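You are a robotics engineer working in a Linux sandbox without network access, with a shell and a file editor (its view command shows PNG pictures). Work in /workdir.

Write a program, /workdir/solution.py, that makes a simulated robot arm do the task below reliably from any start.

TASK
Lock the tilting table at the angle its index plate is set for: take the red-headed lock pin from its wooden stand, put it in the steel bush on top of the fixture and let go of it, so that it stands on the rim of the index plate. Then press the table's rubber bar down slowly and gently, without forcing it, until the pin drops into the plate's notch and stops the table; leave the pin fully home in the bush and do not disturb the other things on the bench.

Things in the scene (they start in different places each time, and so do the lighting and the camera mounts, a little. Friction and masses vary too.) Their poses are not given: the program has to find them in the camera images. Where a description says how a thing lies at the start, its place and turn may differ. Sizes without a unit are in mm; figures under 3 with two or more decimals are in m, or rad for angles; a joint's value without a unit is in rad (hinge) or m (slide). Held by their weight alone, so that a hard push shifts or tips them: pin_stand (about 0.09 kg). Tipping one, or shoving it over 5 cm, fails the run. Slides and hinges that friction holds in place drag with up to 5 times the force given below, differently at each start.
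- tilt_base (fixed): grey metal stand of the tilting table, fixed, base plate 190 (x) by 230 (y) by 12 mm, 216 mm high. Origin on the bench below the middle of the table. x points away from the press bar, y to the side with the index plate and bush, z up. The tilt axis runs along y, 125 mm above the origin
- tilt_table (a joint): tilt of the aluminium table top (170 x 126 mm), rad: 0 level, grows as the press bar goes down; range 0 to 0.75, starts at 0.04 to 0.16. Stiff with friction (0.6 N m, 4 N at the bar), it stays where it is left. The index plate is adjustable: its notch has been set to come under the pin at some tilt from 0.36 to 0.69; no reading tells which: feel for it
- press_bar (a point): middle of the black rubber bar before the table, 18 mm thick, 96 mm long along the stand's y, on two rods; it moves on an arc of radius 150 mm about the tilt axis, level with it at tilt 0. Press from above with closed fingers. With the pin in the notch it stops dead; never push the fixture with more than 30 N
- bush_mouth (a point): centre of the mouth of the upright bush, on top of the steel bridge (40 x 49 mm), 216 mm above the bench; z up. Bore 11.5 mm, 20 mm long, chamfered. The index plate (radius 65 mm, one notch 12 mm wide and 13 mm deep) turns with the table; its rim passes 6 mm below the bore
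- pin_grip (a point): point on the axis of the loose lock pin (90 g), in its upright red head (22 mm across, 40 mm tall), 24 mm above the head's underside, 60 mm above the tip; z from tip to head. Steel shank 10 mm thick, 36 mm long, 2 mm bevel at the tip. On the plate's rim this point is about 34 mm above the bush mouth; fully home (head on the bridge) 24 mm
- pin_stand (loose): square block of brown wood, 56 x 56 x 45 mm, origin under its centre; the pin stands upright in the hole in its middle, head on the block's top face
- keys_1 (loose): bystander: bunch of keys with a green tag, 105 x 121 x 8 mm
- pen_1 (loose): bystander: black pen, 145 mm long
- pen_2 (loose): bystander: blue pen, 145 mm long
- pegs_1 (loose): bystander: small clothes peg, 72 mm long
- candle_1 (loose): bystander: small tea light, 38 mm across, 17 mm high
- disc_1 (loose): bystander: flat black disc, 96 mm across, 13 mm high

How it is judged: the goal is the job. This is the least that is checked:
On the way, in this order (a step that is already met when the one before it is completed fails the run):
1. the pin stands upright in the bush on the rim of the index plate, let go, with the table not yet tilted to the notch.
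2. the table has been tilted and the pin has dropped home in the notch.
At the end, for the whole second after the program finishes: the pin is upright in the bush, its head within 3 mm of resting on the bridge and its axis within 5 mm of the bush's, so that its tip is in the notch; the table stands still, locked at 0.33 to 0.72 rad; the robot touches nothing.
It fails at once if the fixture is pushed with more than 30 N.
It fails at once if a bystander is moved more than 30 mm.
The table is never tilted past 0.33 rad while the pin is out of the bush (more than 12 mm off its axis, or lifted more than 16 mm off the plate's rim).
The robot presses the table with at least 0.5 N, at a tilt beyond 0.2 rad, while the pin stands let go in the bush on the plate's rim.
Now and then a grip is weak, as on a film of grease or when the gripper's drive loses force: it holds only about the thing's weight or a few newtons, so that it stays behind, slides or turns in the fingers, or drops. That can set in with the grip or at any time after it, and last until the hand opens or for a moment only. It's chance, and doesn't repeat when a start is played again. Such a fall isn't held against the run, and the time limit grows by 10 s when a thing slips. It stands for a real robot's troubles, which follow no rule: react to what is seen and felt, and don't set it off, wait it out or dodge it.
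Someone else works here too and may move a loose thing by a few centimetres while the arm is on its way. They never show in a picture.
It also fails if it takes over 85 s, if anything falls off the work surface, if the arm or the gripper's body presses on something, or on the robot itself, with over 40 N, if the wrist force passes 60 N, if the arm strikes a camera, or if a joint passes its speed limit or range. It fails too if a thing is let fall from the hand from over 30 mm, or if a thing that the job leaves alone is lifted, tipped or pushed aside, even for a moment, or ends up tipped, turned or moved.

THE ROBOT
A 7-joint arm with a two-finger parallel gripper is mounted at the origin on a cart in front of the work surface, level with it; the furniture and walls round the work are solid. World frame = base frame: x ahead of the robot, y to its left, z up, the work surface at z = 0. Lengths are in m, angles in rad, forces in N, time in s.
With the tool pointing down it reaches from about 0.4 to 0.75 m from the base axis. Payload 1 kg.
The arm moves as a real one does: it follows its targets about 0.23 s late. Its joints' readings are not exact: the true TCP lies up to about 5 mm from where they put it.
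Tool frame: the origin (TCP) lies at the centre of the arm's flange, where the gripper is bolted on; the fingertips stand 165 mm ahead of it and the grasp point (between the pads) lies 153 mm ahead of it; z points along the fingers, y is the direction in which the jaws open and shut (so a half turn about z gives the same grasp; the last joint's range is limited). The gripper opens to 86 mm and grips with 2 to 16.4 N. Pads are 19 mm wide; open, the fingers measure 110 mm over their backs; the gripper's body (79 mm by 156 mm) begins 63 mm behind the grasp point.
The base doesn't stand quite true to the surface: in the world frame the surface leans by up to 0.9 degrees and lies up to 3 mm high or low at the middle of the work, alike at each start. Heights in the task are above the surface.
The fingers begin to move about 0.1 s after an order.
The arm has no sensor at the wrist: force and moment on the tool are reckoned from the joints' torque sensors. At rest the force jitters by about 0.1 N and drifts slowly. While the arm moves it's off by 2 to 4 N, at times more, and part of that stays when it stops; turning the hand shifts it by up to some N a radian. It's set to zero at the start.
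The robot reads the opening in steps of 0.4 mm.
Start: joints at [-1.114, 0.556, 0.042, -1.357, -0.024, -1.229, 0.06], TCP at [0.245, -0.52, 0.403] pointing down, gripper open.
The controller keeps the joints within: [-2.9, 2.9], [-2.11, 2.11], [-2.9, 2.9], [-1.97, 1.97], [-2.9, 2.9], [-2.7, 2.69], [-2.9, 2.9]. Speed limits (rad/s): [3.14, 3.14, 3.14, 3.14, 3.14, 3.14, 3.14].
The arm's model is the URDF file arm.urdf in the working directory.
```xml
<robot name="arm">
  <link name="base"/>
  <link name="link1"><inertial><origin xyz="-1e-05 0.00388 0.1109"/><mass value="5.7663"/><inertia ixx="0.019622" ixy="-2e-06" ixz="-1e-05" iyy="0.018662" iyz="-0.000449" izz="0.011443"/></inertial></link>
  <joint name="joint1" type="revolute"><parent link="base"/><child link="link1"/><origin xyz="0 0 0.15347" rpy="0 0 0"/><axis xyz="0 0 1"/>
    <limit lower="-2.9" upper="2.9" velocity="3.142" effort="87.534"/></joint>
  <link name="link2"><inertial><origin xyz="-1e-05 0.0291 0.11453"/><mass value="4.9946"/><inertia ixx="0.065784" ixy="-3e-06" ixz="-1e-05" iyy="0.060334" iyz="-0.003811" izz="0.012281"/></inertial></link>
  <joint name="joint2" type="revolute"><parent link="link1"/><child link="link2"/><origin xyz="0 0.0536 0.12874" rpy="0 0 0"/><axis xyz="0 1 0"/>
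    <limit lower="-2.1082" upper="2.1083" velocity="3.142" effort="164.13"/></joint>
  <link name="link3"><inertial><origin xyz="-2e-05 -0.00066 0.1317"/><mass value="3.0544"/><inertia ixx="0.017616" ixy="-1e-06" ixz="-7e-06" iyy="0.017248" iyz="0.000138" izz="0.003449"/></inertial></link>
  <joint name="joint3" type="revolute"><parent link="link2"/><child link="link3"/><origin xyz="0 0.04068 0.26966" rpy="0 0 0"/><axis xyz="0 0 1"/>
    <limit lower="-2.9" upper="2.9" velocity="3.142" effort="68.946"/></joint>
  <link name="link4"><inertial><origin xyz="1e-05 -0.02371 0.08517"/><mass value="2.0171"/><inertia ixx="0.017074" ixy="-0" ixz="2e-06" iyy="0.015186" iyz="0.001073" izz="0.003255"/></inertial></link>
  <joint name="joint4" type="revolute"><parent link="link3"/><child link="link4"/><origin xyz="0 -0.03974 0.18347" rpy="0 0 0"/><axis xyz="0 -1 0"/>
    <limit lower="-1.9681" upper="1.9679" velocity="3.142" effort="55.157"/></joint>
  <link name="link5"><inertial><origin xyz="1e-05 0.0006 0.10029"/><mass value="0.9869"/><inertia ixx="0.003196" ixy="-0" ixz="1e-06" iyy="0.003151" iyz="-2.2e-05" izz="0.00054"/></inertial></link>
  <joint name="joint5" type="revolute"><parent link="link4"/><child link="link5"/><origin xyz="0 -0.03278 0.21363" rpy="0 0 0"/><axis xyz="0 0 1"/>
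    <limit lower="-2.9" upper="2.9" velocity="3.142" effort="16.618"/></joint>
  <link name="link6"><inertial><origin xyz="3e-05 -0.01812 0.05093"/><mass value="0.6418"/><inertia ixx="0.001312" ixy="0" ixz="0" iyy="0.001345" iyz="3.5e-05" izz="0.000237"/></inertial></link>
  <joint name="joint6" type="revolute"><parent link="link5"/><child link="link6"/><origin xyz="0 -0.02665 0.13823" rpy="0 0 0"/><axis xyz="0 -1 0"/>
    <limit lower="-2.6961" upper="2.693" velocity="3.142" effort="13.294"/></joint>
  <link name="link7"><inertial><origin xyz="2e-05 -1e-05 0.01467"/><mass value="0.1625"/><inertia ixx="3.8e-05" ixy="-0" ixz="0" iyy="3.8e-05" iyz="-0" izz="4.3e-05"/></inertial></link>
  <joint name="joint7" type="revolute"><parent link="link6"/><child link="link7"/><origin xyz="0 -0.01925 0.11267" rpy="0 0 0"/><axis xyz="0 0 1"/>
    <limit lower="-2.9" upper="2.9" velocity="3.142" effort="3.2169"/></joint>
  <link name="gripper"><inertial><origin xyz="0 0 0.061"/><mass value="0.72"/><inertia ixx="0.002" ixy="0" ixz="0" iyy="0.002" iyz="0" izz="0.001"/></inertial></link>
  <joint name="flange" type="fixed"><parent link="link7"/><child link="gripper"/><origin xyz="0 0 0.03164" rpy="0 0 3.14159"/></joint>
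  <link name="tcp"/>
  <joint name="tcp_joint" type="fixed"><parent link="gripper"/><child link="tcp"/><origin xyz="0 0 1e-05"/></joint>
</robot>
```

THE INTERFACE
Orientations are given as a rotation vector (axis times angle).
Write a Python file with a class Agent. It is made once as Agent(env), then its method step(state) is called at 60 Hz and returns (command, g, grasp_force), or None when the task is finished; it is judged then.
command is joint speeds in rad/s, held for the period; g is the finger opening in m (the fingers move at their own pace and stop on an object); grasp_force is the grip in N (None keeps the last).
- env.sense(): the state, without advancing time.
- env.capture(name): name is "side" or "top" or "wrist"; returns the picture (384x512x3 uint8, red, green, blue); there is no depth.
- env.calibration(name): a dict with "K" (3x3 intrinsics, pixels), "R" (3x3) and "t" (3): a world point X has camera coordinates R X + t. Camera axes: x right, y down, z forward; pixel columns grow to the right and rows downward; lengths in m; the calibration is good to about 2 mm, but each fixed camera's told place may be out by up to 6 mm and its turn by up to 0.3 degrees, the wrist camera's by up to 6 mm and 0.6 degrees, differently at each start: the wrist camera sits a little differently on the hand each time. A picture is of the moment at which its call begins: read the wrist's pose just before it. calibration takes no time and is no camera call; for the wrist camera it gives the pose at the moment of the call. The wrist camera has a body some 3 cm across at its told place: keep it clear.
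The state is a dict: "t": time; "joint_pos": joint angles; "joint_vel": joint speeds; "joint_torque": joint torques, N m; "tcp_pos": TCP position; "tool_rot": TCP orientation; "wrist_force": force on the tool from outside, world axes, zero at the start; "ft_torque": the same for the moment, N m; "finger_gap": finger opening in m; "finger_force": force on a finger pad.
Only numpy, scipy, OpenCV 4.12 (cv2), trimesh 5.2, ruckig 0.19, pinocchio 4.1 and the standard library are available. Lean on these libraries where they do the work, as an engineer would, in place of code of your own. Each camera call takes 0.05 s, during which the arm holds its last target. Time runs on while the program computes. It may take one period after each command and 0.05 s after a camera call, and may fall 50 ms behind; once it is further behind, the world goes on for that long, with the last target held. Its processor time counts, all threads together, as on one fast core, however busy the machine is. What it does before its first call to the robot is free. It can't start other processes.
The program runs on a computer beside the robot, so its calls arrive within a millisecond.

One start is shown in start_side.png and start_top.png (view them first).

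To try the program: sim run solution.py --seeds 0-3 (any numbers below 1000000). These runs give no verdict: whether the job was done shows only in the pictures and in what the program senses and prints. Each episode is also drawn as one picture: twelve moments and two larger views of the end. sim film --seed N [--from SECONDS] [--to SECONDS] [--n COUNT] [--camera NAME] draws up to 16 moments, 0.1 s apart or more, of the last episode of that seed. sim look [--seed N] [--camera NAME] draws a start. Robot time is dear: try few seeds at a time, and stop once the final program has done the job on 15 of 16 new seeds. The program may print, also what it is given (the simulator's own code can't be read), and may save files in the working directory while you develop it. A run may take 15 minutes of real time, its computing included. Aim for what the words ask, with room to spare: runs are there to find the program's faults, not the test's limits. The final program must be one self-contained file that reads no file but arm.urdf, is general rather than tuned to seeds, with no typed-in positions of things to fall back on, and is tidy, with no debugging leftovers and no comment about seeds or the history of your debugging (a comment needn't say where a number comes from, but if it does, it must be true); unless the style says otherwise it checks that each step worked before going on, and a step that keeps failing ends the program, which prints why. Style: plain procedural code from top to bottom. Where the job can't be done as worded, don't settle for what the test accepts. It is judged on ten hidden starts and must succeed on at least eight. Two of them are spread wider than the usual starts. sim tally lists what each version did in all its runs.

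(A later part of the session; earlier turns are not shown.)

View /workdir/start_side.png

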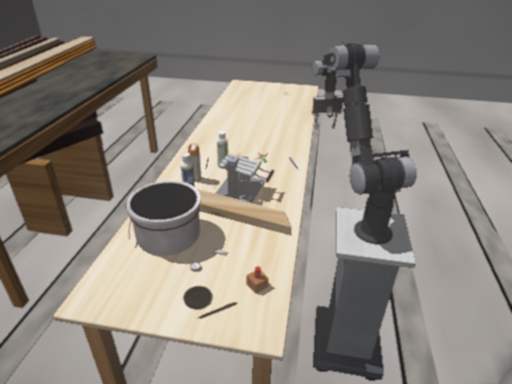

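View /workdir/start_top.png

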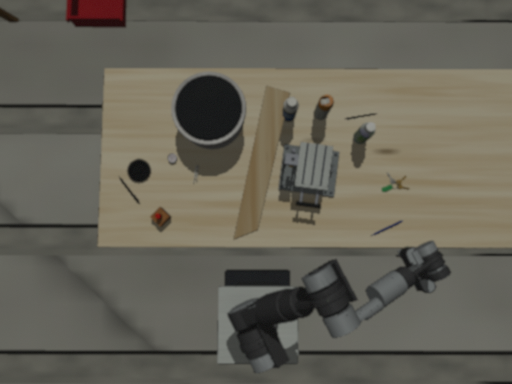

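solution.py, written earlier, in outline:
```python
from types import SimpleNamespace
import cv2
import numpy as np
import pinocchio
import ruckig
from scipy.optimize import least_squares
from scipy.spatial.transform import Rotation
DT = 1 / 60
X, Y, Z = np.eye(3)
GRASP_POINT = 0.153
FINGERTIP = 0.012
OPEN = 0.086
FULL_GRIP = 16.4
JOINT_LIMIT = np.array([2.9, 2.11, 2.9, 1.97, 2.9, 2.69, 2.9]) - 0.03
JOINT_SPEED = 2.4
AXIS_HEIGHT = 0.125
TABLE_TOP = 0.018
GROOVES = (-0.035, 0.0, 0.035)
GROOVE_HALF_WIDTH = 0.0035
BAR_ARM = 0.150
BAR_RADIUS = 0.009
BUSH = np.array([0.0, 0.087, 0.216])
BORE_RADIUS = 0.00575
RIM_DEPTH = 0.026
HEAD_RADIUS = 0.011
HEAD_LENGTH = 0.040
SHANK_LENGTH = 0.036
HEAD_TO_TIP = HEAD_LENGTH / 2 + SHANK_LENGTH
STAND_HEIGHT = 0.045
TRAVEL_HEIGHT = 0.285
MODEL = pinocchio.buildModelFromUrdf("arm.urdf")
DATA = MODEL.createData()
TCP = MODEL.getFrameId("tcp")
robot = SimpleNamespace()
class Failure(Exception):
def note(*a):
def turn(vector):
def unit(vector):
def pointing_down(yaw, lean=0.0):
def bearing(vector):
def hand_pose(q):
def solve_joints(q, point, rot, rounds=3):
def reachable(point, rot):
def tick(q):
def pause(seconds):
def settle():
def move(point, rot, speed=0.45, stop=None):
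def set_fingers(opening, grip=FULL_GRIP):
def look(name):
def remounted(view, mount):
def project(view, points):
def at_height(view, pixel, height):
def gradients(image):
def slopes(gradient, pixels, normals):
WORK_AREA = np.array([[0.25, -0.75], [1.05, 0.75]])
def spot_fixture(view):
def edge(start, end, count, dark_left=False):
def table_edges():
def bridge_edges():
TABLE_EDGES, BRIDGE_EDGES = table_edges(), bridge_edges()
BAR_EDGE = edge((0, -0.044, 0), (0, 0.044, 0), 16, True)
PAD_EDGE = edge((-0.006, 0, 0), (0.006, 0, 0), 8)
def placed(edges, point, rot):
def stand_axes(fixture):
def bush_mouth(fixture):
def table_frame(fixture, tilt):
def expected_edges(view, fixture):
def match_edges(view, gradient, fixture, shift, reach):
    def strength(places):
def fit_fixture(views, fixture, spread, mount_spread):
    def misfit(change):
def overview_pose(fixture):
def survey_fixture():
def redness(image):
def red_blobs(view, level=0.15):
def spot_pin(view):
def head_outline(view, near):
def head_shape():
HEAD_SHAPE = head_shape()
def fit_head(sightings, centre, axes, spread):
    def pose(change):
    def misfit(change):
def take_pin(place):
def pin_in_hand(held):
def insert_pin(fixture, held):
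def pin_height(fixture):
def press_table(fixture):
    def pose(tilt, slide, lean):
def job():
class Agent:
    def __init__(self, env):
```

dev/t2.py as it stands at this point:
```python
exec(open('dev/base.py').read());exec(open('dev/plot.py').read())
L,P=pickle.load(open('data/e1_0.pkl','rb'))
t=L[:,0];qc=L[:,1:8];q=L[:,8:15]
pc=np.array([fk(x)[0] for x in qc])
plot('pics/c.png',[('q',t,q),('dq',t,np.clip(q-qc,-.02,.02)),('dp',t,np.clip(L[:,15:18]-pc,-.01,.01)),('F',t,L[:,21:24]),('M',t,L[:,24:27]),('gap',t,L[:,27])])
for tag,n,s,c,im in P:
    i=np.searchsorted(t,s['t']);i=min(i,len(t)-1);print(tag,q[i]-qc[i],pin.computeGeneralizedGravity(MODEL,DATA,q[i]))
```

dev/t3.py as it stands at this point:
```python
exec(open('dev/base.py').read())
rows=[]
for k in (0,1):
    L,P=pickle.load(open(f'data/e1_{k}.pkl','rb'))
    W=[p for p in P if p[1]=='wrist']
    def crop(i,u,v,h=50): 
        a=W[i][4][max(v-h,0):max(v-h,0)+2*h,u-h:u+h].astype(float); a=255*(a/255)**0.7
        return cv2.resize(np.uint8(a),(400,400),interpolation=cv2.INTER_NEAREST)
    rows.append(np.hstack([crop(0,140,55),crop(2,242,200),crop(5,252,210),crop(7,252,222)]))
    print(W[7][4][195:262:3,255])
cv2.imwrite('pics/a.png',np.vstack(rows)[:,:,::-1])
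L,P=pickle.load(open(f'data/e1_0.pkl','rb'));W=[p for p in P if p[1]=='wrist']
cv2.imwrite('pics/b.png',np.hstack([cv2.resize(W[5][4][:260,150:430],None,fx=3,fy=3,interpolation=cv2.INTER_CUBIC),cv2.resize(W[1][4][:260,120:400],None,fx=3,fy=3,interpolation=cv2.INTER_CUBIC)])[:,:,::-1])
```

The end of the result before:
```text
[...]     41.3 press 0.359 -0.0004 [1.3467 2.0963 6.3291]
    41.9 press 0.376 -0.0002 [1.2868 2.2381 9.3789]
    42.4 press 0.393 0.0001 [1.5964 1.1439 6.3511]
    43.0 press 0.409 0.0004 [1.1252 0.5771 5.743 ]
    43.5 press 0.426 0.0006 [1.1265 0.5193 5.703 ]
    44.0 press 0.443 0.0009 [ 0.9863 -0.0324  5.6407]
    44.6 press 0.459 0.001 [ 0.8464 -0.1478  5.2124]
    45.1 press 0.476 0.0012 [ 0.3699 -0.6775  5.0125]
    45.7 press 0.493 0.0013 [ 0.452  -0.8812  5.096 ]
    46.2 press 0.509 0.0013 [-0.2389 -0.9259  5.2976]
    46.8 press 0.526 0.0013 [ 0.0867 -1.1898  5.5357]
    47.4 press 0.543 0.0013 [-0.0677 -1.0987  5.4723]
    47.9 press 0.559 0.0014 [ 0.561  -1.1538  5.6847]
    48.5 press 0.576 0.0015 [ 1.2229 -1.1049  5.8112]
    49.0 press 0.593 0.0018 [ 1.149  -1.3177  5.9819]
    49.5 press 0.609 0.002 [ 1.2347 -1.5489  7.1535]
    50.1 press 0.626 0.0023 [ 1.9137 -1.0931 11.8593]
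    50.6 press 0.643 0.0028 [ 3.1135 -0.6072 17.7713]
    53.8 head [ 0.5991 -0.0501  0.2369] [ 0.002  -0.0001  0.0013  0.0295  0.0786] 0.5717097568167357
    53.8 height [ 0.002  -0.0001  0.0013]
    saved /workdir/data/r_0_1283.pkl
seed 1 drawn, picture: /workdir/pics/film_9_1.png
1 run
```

```bash
cd /workdir; cat > dev/view.py <<'E'
import sys,pickle,cv2,glob,numpy as np
exec(open('dev/plot.py').read())
L,P=pickle.load(open(glob.glob(f'data/r_{sys.argv[1]}_*')[0],'rb'))
ims=[]
for name,t,v in P:
    if name!='wrist': continue
    im=v['image'].copy();cv2.putText(im,f"{t:.1f}",(5,15),0,0.5,(255,0,255),1);ims.append(im)
while len(ims)%4: ims.append(ims[0]*0)
cv2.imwrite('pics/a.png',np.vstack([np.hstack(ims[i:i+4]) for i in range(0,len(ims),4)])[:,:,::-1])
if len(sys.argv)>2:
    m=(L[:,0]>float(sys.argv[2]))&(L[:,0]<float(sys.argv[3]));L=L[m]
t=L[:,0]
plot('pics/c.png',[('F',t,L[:,21:24]),('z',t,L[:,17]),('xy',t,L[:,15:17]-L[0,15:17]),('gap',t,L[:,27]),('ff',t,L[:,28])])
E
python3 dev/view.py 0 13 53
```

View /workdir/pics/a.png

View /workdir/pics/c.png

View /workdir/pics/film_9_1.png

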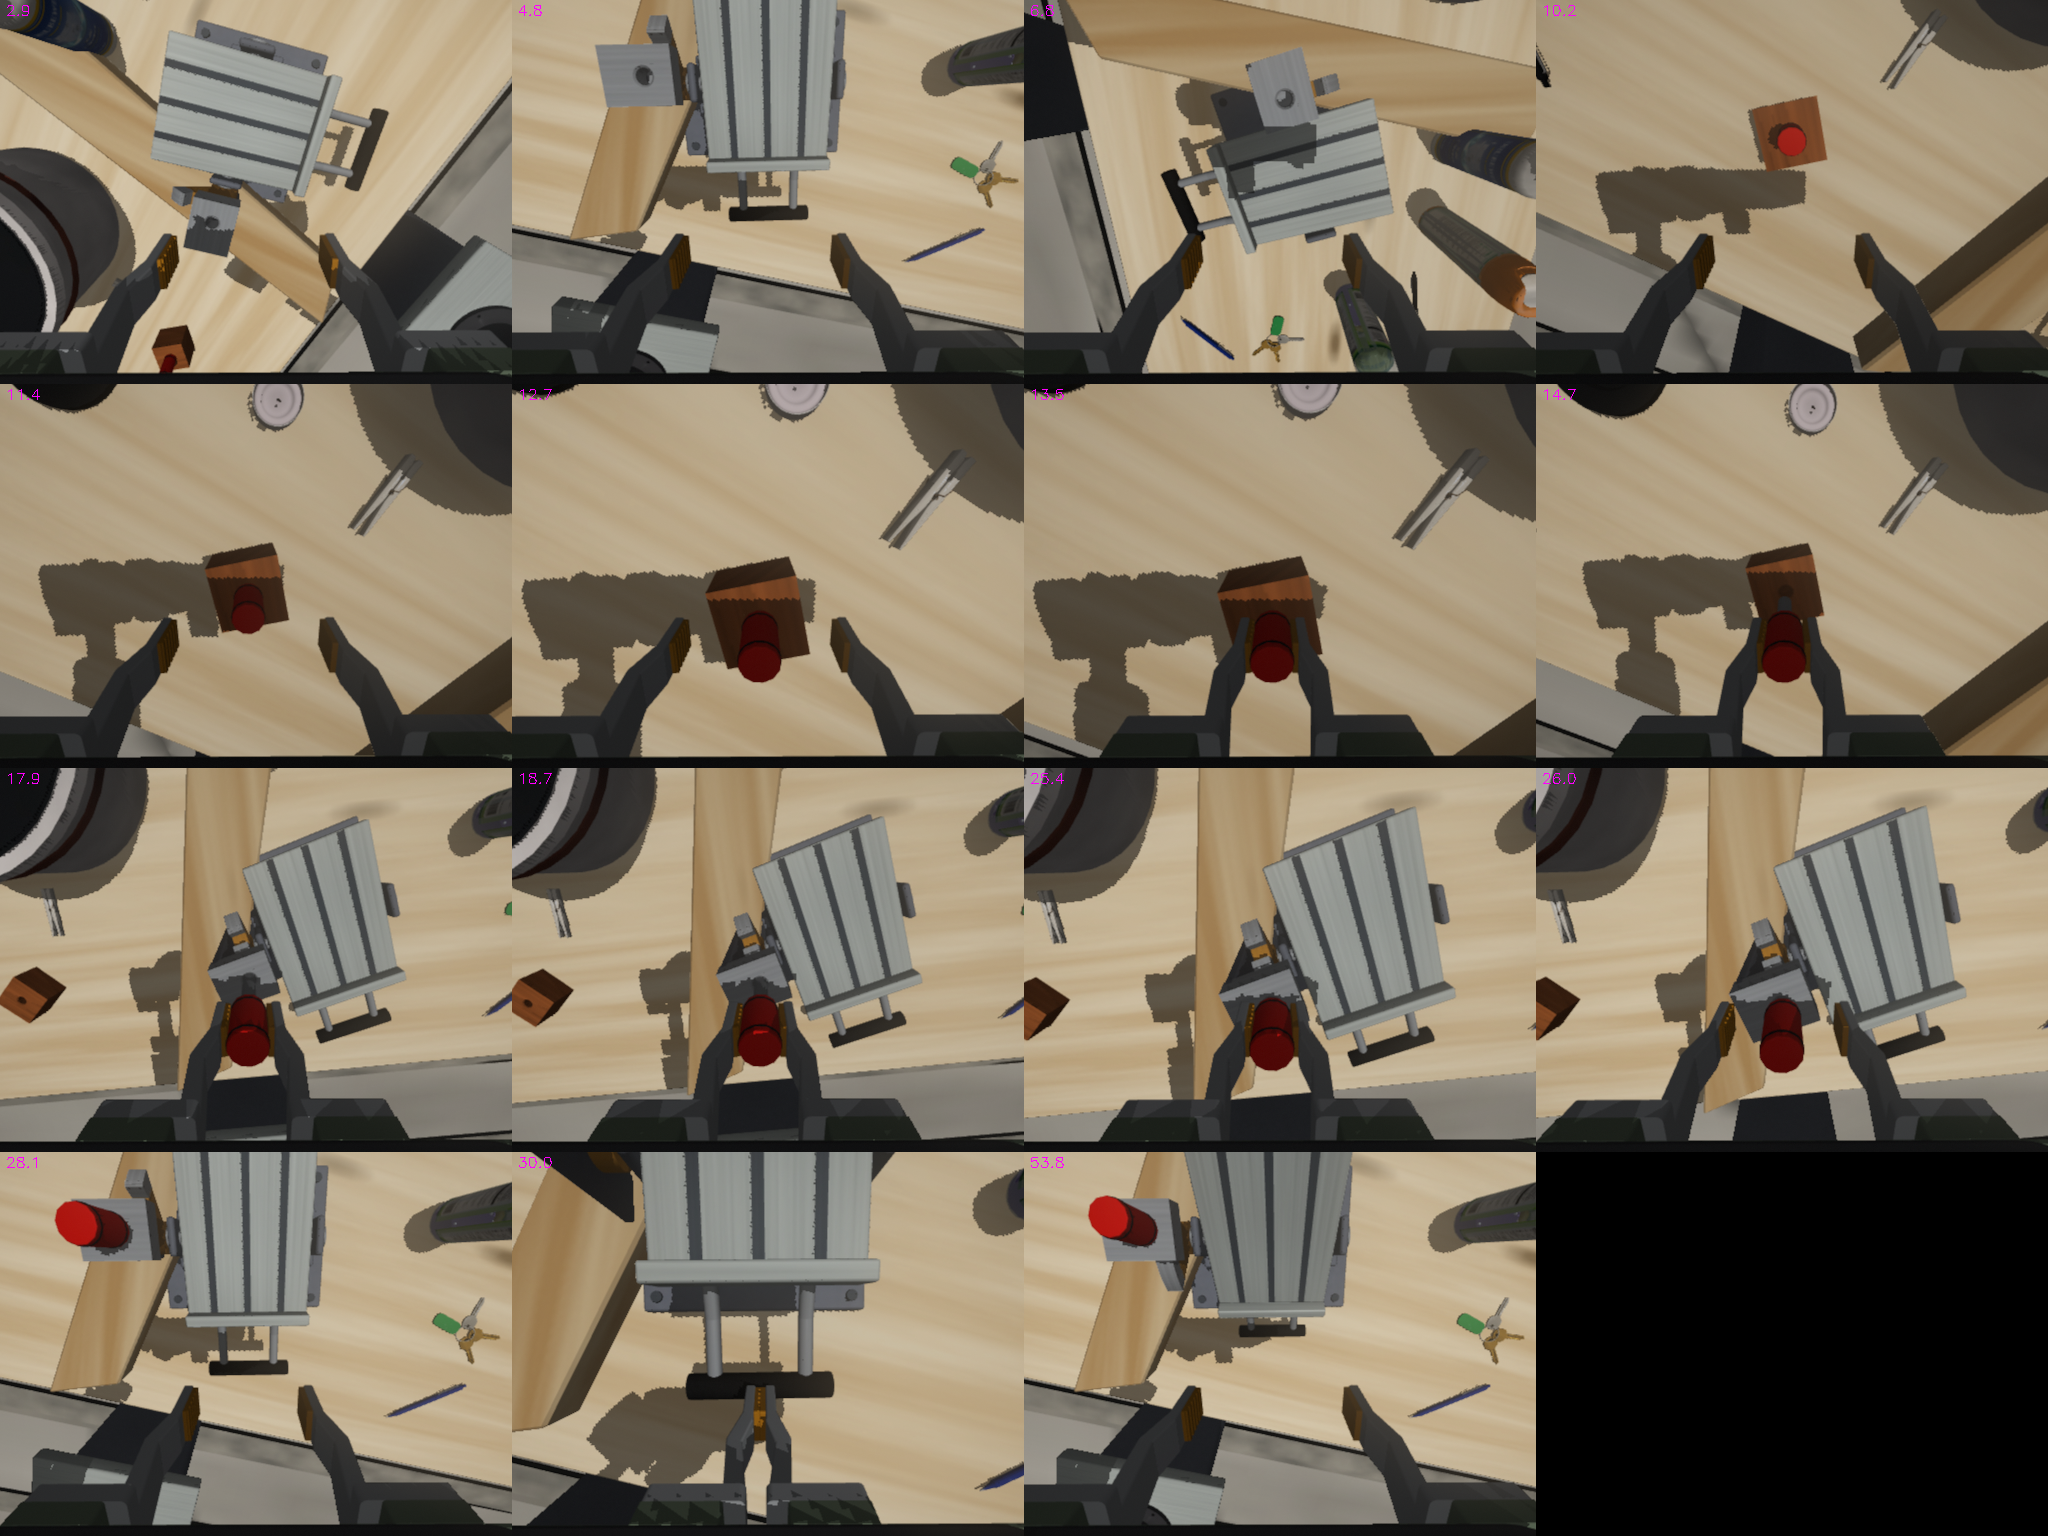

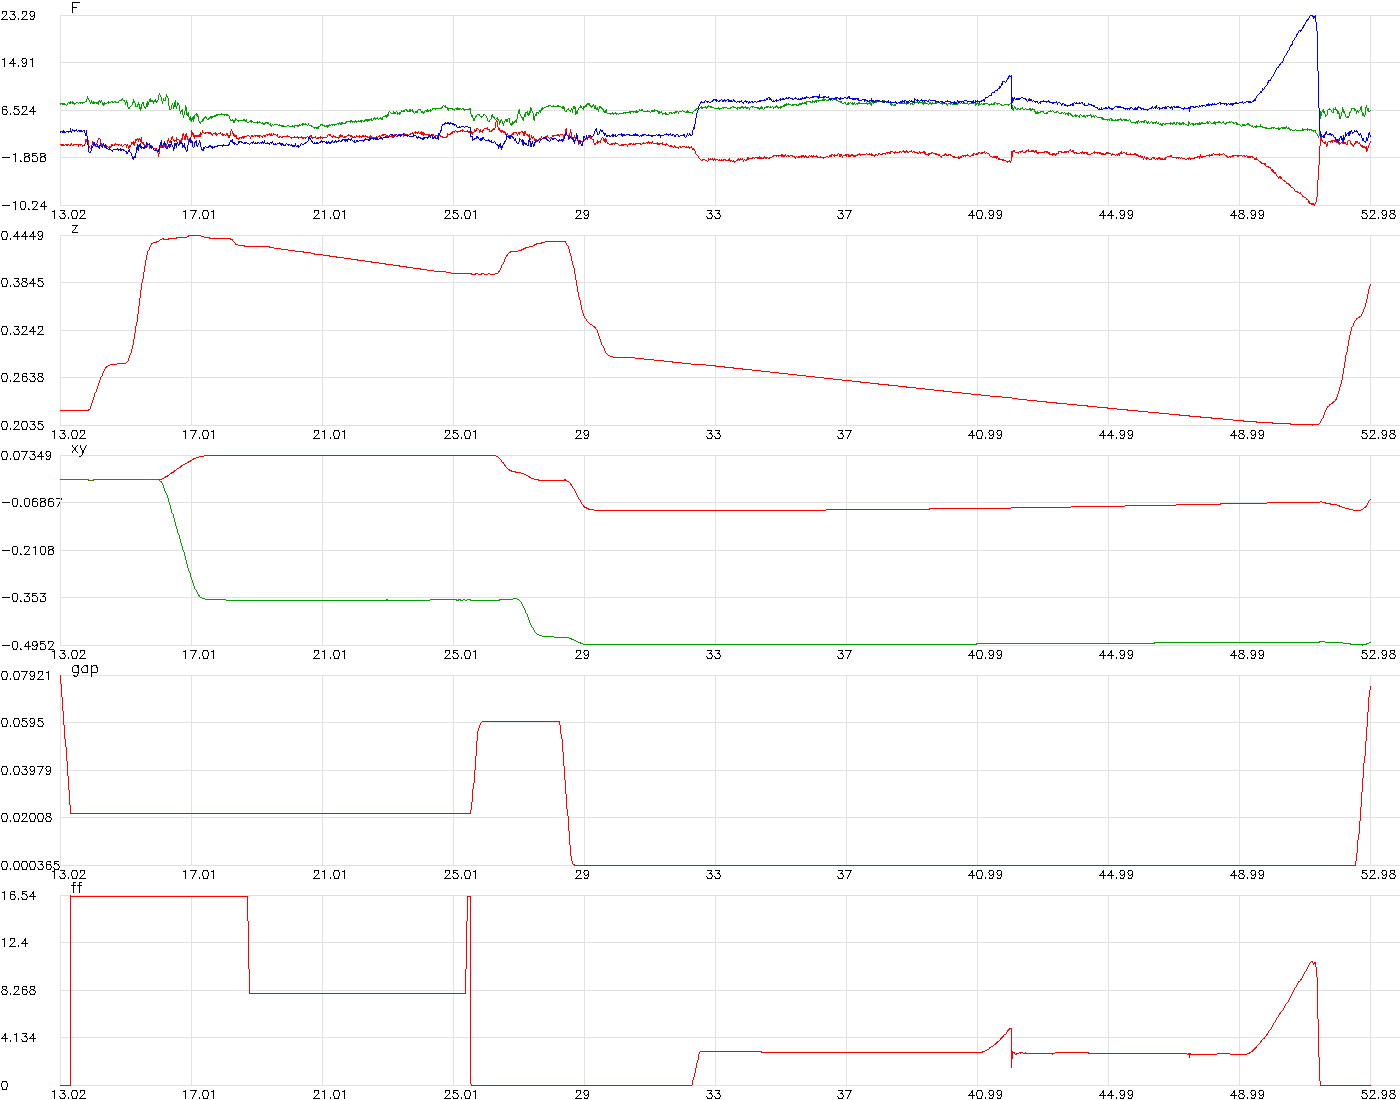

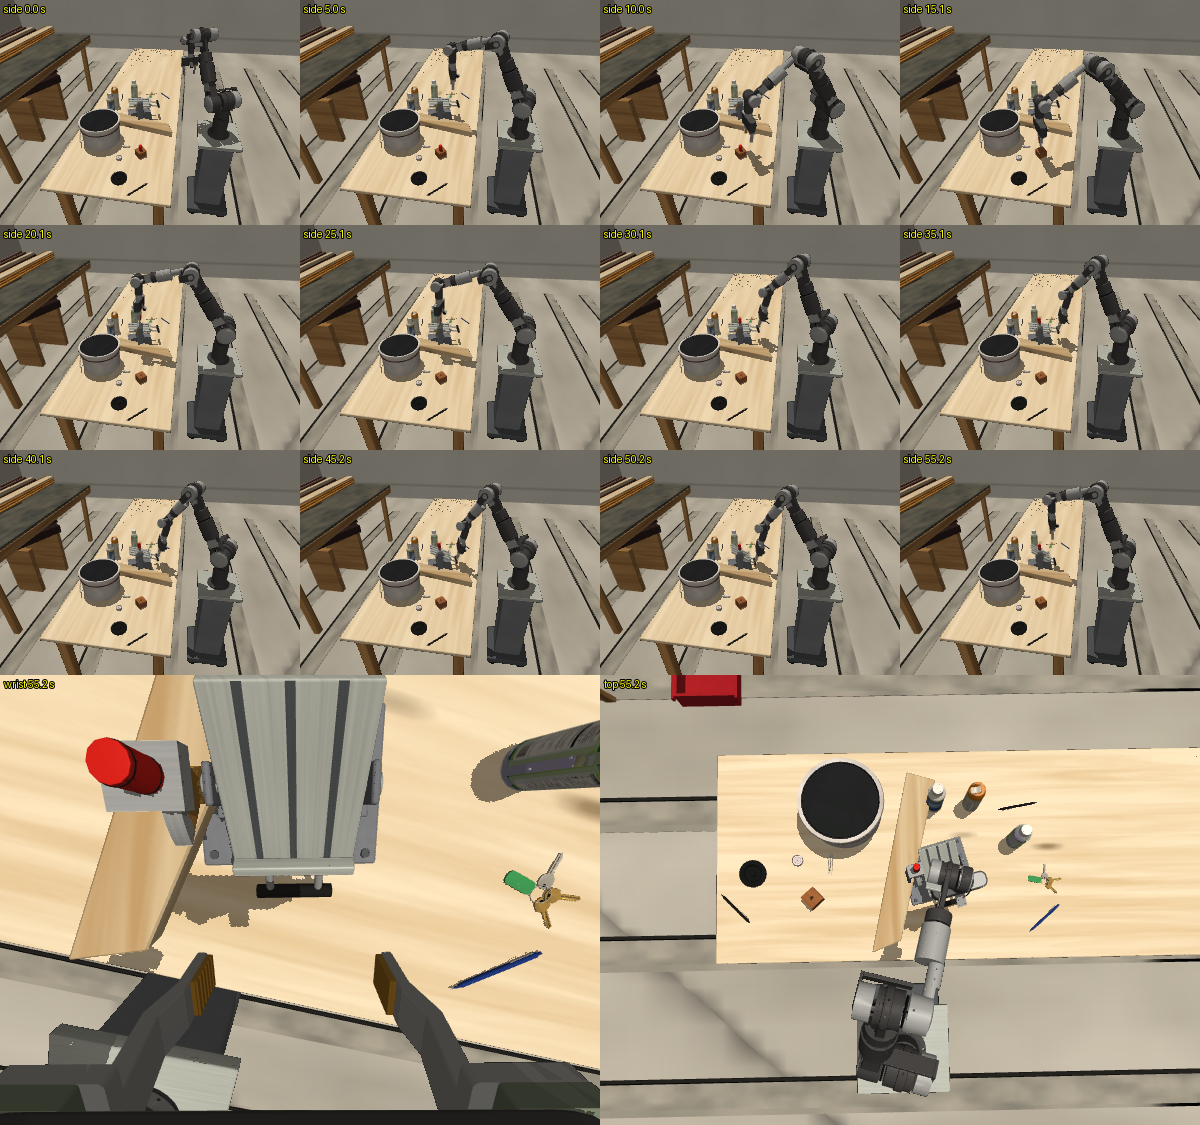

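```bash
cd /workdir; cat > dev/t5.py <<'E'
import sys,glob,pickle
sys.path.insert(0,'.')
import solution as S,numpy as np,cv2
from types import SimpleNamespace as N
np.set_printoptions(precision=4,suppress=True,linewidth=200)
S.note=lambda *a:None
L,P=pickle.load(open(glob.glob(f'data/r_0_*')[0],'rb'))
mouth=np.array([.597,-.051,.245])
out=[]
for n,t,v in P:
    if n!='side':continue
    v=N(**v);u,w=np.int32(S.project(v,mouth));r=v.image[w-12:w+13,u-10:u+11].astype(float)
    k=np.clip(r[...,0]-r[...,1]-2*abs(r[...,1]-r[...,2])-10,0,None);k2=np.clip(S.redness(r)-.1,0,None)
    f=lambda k:(k.sum(1)@np.arange(25))/k.sum()
    print(round(t,1),round(f(k),2),round(f(k2),2),round(k2.sum(),1),end=' | ')
W=[N(**v) for n,t,v in P if n=='wrist']
ims=[]
for i,near in[(3,[.526,.309,.068]),(4,[.526,.309,.068]),(5,[.526,.309,.068]),(7,[.526,.309,.127]),(8,[.598,-.05,.287]),(10,mouth),(12,mouth),(14,mouth)]:
    v=W[i];o=S.head_outline(v,np.array(near));c=np.int32(o.mean(0))
    im=cv2.resize(np.uint8(255*(v.image[c[1]-50:c[1]+50,c[0]-50:c[0]+50]/255)**.6),None,fx=5,fy=5,interpolation=cv2.INTER_CUBIC)
    for p in o: cv2.circle(im,tuple(np.int32((p-c+50.5)*5)),1,(0,255,0),-1)
    ims.append(im)
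cv2.imwrite('pics/a.png',np.vstack([np.hstack(ims[:4]),np.hstack(ims[4:])])[:,:,::-1])
E
python3 dev/t5.py
```

View /workdir/pics/a.png

```text
30.9 11.1 11.81 12.2 | 31.4 11.11 11.84 12.4 | 31.9 11.09 11.81 12.2 | 32.5 11.1 11.83 12.2 | 33.0 11.14 11.79 15.3 | 33.6 11.14 11.76 15.0 | 34.1 11.18 11.79 15.4 | 34.7 11.08 11.7 15.5 | 35.2 11.07 11.69 15.5 | 35.8 11.08 11.71 15.4 | 36.4 11.09 11.7 15.5 | 36.9 11.06 11.67 15.2 | 37.5 11.08 11.7 15.4 | 38.0 11.06 11.67 15.5 | 38.5 11.06 11.67 15.4 | 39.1 11.09 11.7 15.4 | 39.6 11.08 11.7 15.5 | 40.2 11.05 11.66 15.3 | 40.8 11.08 11.7 15.3 | 41.3 11.02 11.65 15.2 | 41.9 11.07 11.68 14.8 | 42.4 11.1 11.71 12.7 | 43.0 11.01 11.68 12.2 | 43.5 11.02 11.61 15.1 | 44.0 11.02 11.62 15.3 | 44.6 10.98 11.59 15.0 | 45.1 11.07 11.66 14.9 | 45.7 11.1 11.71 15.2 | 46.2 11.18 11.79 15.1 | 46.8 11.21 11.83 15.2 | 47.4 11.42 12.02 14.8 | 47.9 13.15 13.88 13.3 | 48.5 13.18 13.91 13.4 | 49.0 13.12 13.81 13.7 | 49.5 13.06 13.7 14.3 | 50.1 13.08 13.77 14.6 | 50.6 13.04 13.72 15.2 |
```

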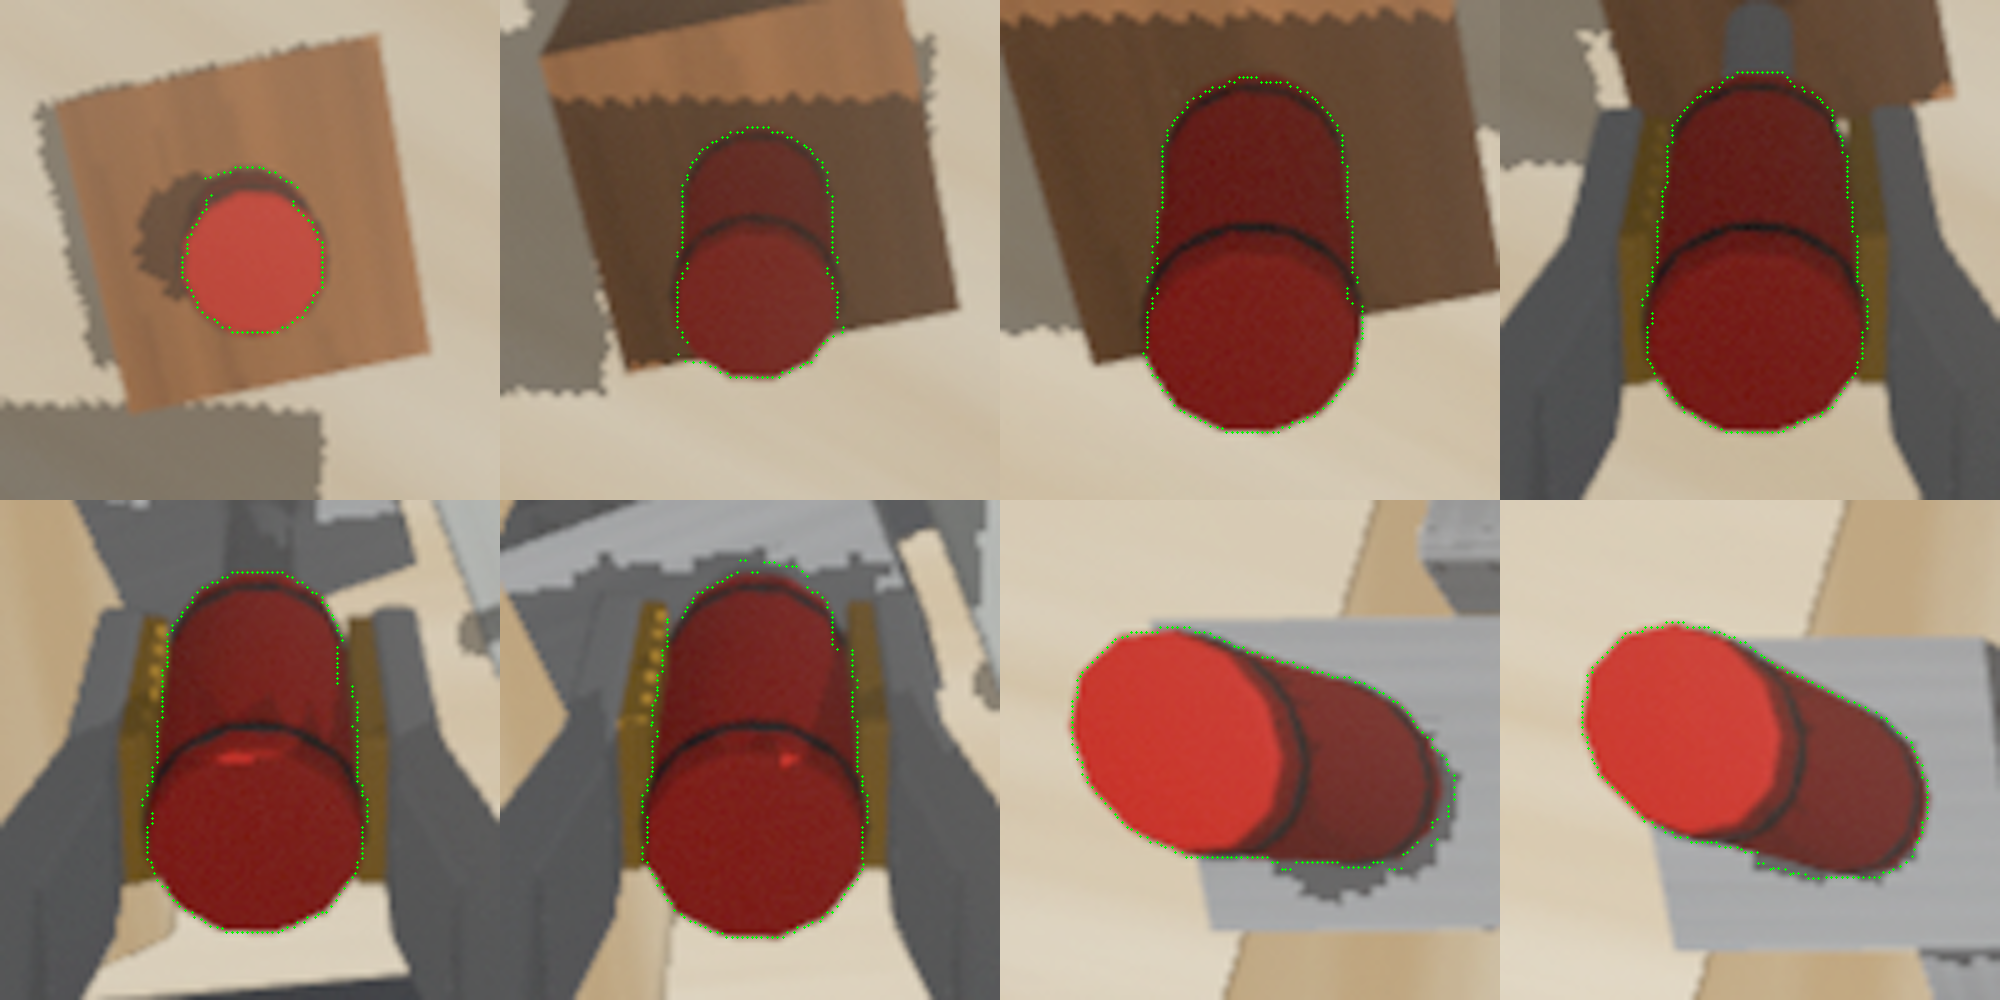

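```bash
cd /workdir; cat > dev/t6.py <<'E'
import sys,glob,pickle
sys.path.insert(0,'.')
import solution as S,numpy as np,cv2
from types import SimpleNamespace as N
np.set_printoptions(precision=4,suppress=True,linewidth=200)
S.note=lambda *a:print(*a)
L,P=pickle.load(open(glob.glob(f'data/r_0_*')[0],'rb'))
W=[N(**v) for n,t,v in P if n=='wrist']
def outl(view,near):
    size = view.K[0, 0] * .011 / np.linalg.norm(near - view.eye)
    blobs = [b for b in S.red_blobs(view) if 1.5 < cv2.contourArea(np.float32(b)) / size ** 2 < 25]
    o = min(blobs, key=lambda b: np.linalg.norm(b.mean(0) - S.project(view, near)))
    along = np.roll(o, 3, 0) - np.roll(o, -3, 0)
    n = np.c_[along[:, 1], -along[:, 0]] / np.maximum(np.linalg.norm(along, axis=1), 1e-6)[:, None]
    steps = np.arange(-1.0, 2.0, 0.1)
    pr = -S.slopes(S.gradients(view.image), o[:, None] + steps[:, None] * n[:, None], n)@[1,-2,1]
    return o + steps[pr.argmax(1), None] * n
a=np.linspace(0,2*np.pi,32,endpoint=False)
for r in(.0108,.0105):
  S.HEAD_SHAPE=np.vstack([np.c_[r*np.cos(a),r*np.sin(a),z+0*a] for z in(-.02,.02)])
  c=np.array([.526,.309,.068]);s=[(W[i],outl(W[i],c)) for i in(3,4,5)]
  for k in s: S.fit_head([k],c,np.eye(3),[.02,.02,.02,.01,.01])
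  S.fit_head(s,c,np.eye(3),[.02,.02,.02,.03,.03])
  for i in (6,7,8,9,10):
    v=W[i];S.fit_head([(v,outl(v,v.point))],v.point,v.rot@np.diag([1,-1,-1.]),[.002,.0005,.01,.01,.03])
  m=np.array([.597,-.051,.245])
  for i in (12,14): S.fit_head([(W[i],outl(W[i],m))],m,np.eye(3),[.001,.001,.02,.02,.02])
exec(open('dev/plot.py').read());L=L[(L[:,0]>18.5)&(L[:,0]<26)];t=L[:,0]
S.robot.x=0
plot('pics/c.png',[('F',t,L[:,21:24]),('z',t,L[:,17])])
E
python3 dev/t6.py
```

```text
head [0.5247 0.3083 0.0607] [-0.0013 -0.0007 -0.0073 -0.0182  0.0362] 0.32283761403294875
head [0.5235 0.3081 0.0633] [-0.0025 -0.0009 -0.0047 -0.0011  0.0327] 0.8225617992147676
head [0.5251 0.3089 0.0663] [-0.0009 -0.0001 -0.0017  0.0067  0.01  ] 0.5675007723597787
head [0.5253 0.309  0.0669] [-0.0007  0.     -0.0011 -0.0109  0.042 ] 0.7954285731923463
head [0.5256 0.3091 0.0671] [-0.0007 -0.0001 -0.0016  0.0095  0.0204] 0.5402195204101474
head [0.5255 0.3086 0.1262] [-0.0007 -0.0001 -0.0017  0.0092  0.0193] 0.560477133409222
head [ 0.5979 -0.0505  0.2858] [-0.0007 -0.0001 -0.0017  0.0113  0.0237] 0.5031986958839951
head [ 0.5974 -0.0514  0.2762] [-0.0007 -0.0001 -0.0016  0.0105  0.0245] 0.5078194153693971
head [ 0.5964 -0.0511  0.2432] [-0.0015 -0.0001  0.0007  0.0111  0.0416] 0.5775877341864657
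head [ 0.5966 -0.0489  0.2417] [-0.0004  0.0021 -0.0033  0.0184  0.007 ] 0.7762283487443176
head [ 0.599  -0.0475  0.2319] [ 0.002   0.0035 -0.0131 -0.0039  0.0885] 0.5906158006109257
head [0.5253 0.3088 0.0664] [-0.0007 -0.0002 -0.0016 -0.0189  0.037 ] 0.3227501671624644
head [0.5254 0.3091 0.0676] [-0.0006  0.0001 -0.0004 -0.0039  0.0396] 0.8837410782205808
head [0.527  0.3099 0.0693] [0.001  0.0009 0.0013 0.0001 0.0239] 0.5844801660089729
head [0.5257 0.3092 0.0677] [-0.0003  0.0002 -0.0003 -0.0008  0.0261] 0.8890822325032133
head [0.5274 0.3101 0.0702] [ 0.0014 -0.0002  0.0015  0.0102  0.037 ] 0.5563671471779372
head [0.5273 0.3096 0.1292] [ 0.0014 -0.0002  0.0014  0.0098  0.0357] 0.5787815281848339
head [ 0.6    -0.0508  0.2888] [ 0.0013 -0.0001  0.0014  0.0119  0.0399] 0.515743659739158
head [ 0.5995 -0.0517  0.2793] [ 0.0014 -0.0001  0.0015  0.0111  0.0404] 0.523509171879752
head [ 0.5984 -0.0514  0.2462] [ 0.0006 -0.0002  0.0037  0.0117  0.0575] 0.5864667342441692
head [ 0.5968 -0.051   0.2455] [-0.0002 -0.      0.0005  0.0294  0.0075] 0.8102733569930729
head [ 0.5992 -0.0498  0.2361] [ 0.0022  0.0012 -0.0089  0.0073  0.0877] 0.6270442593474712
```

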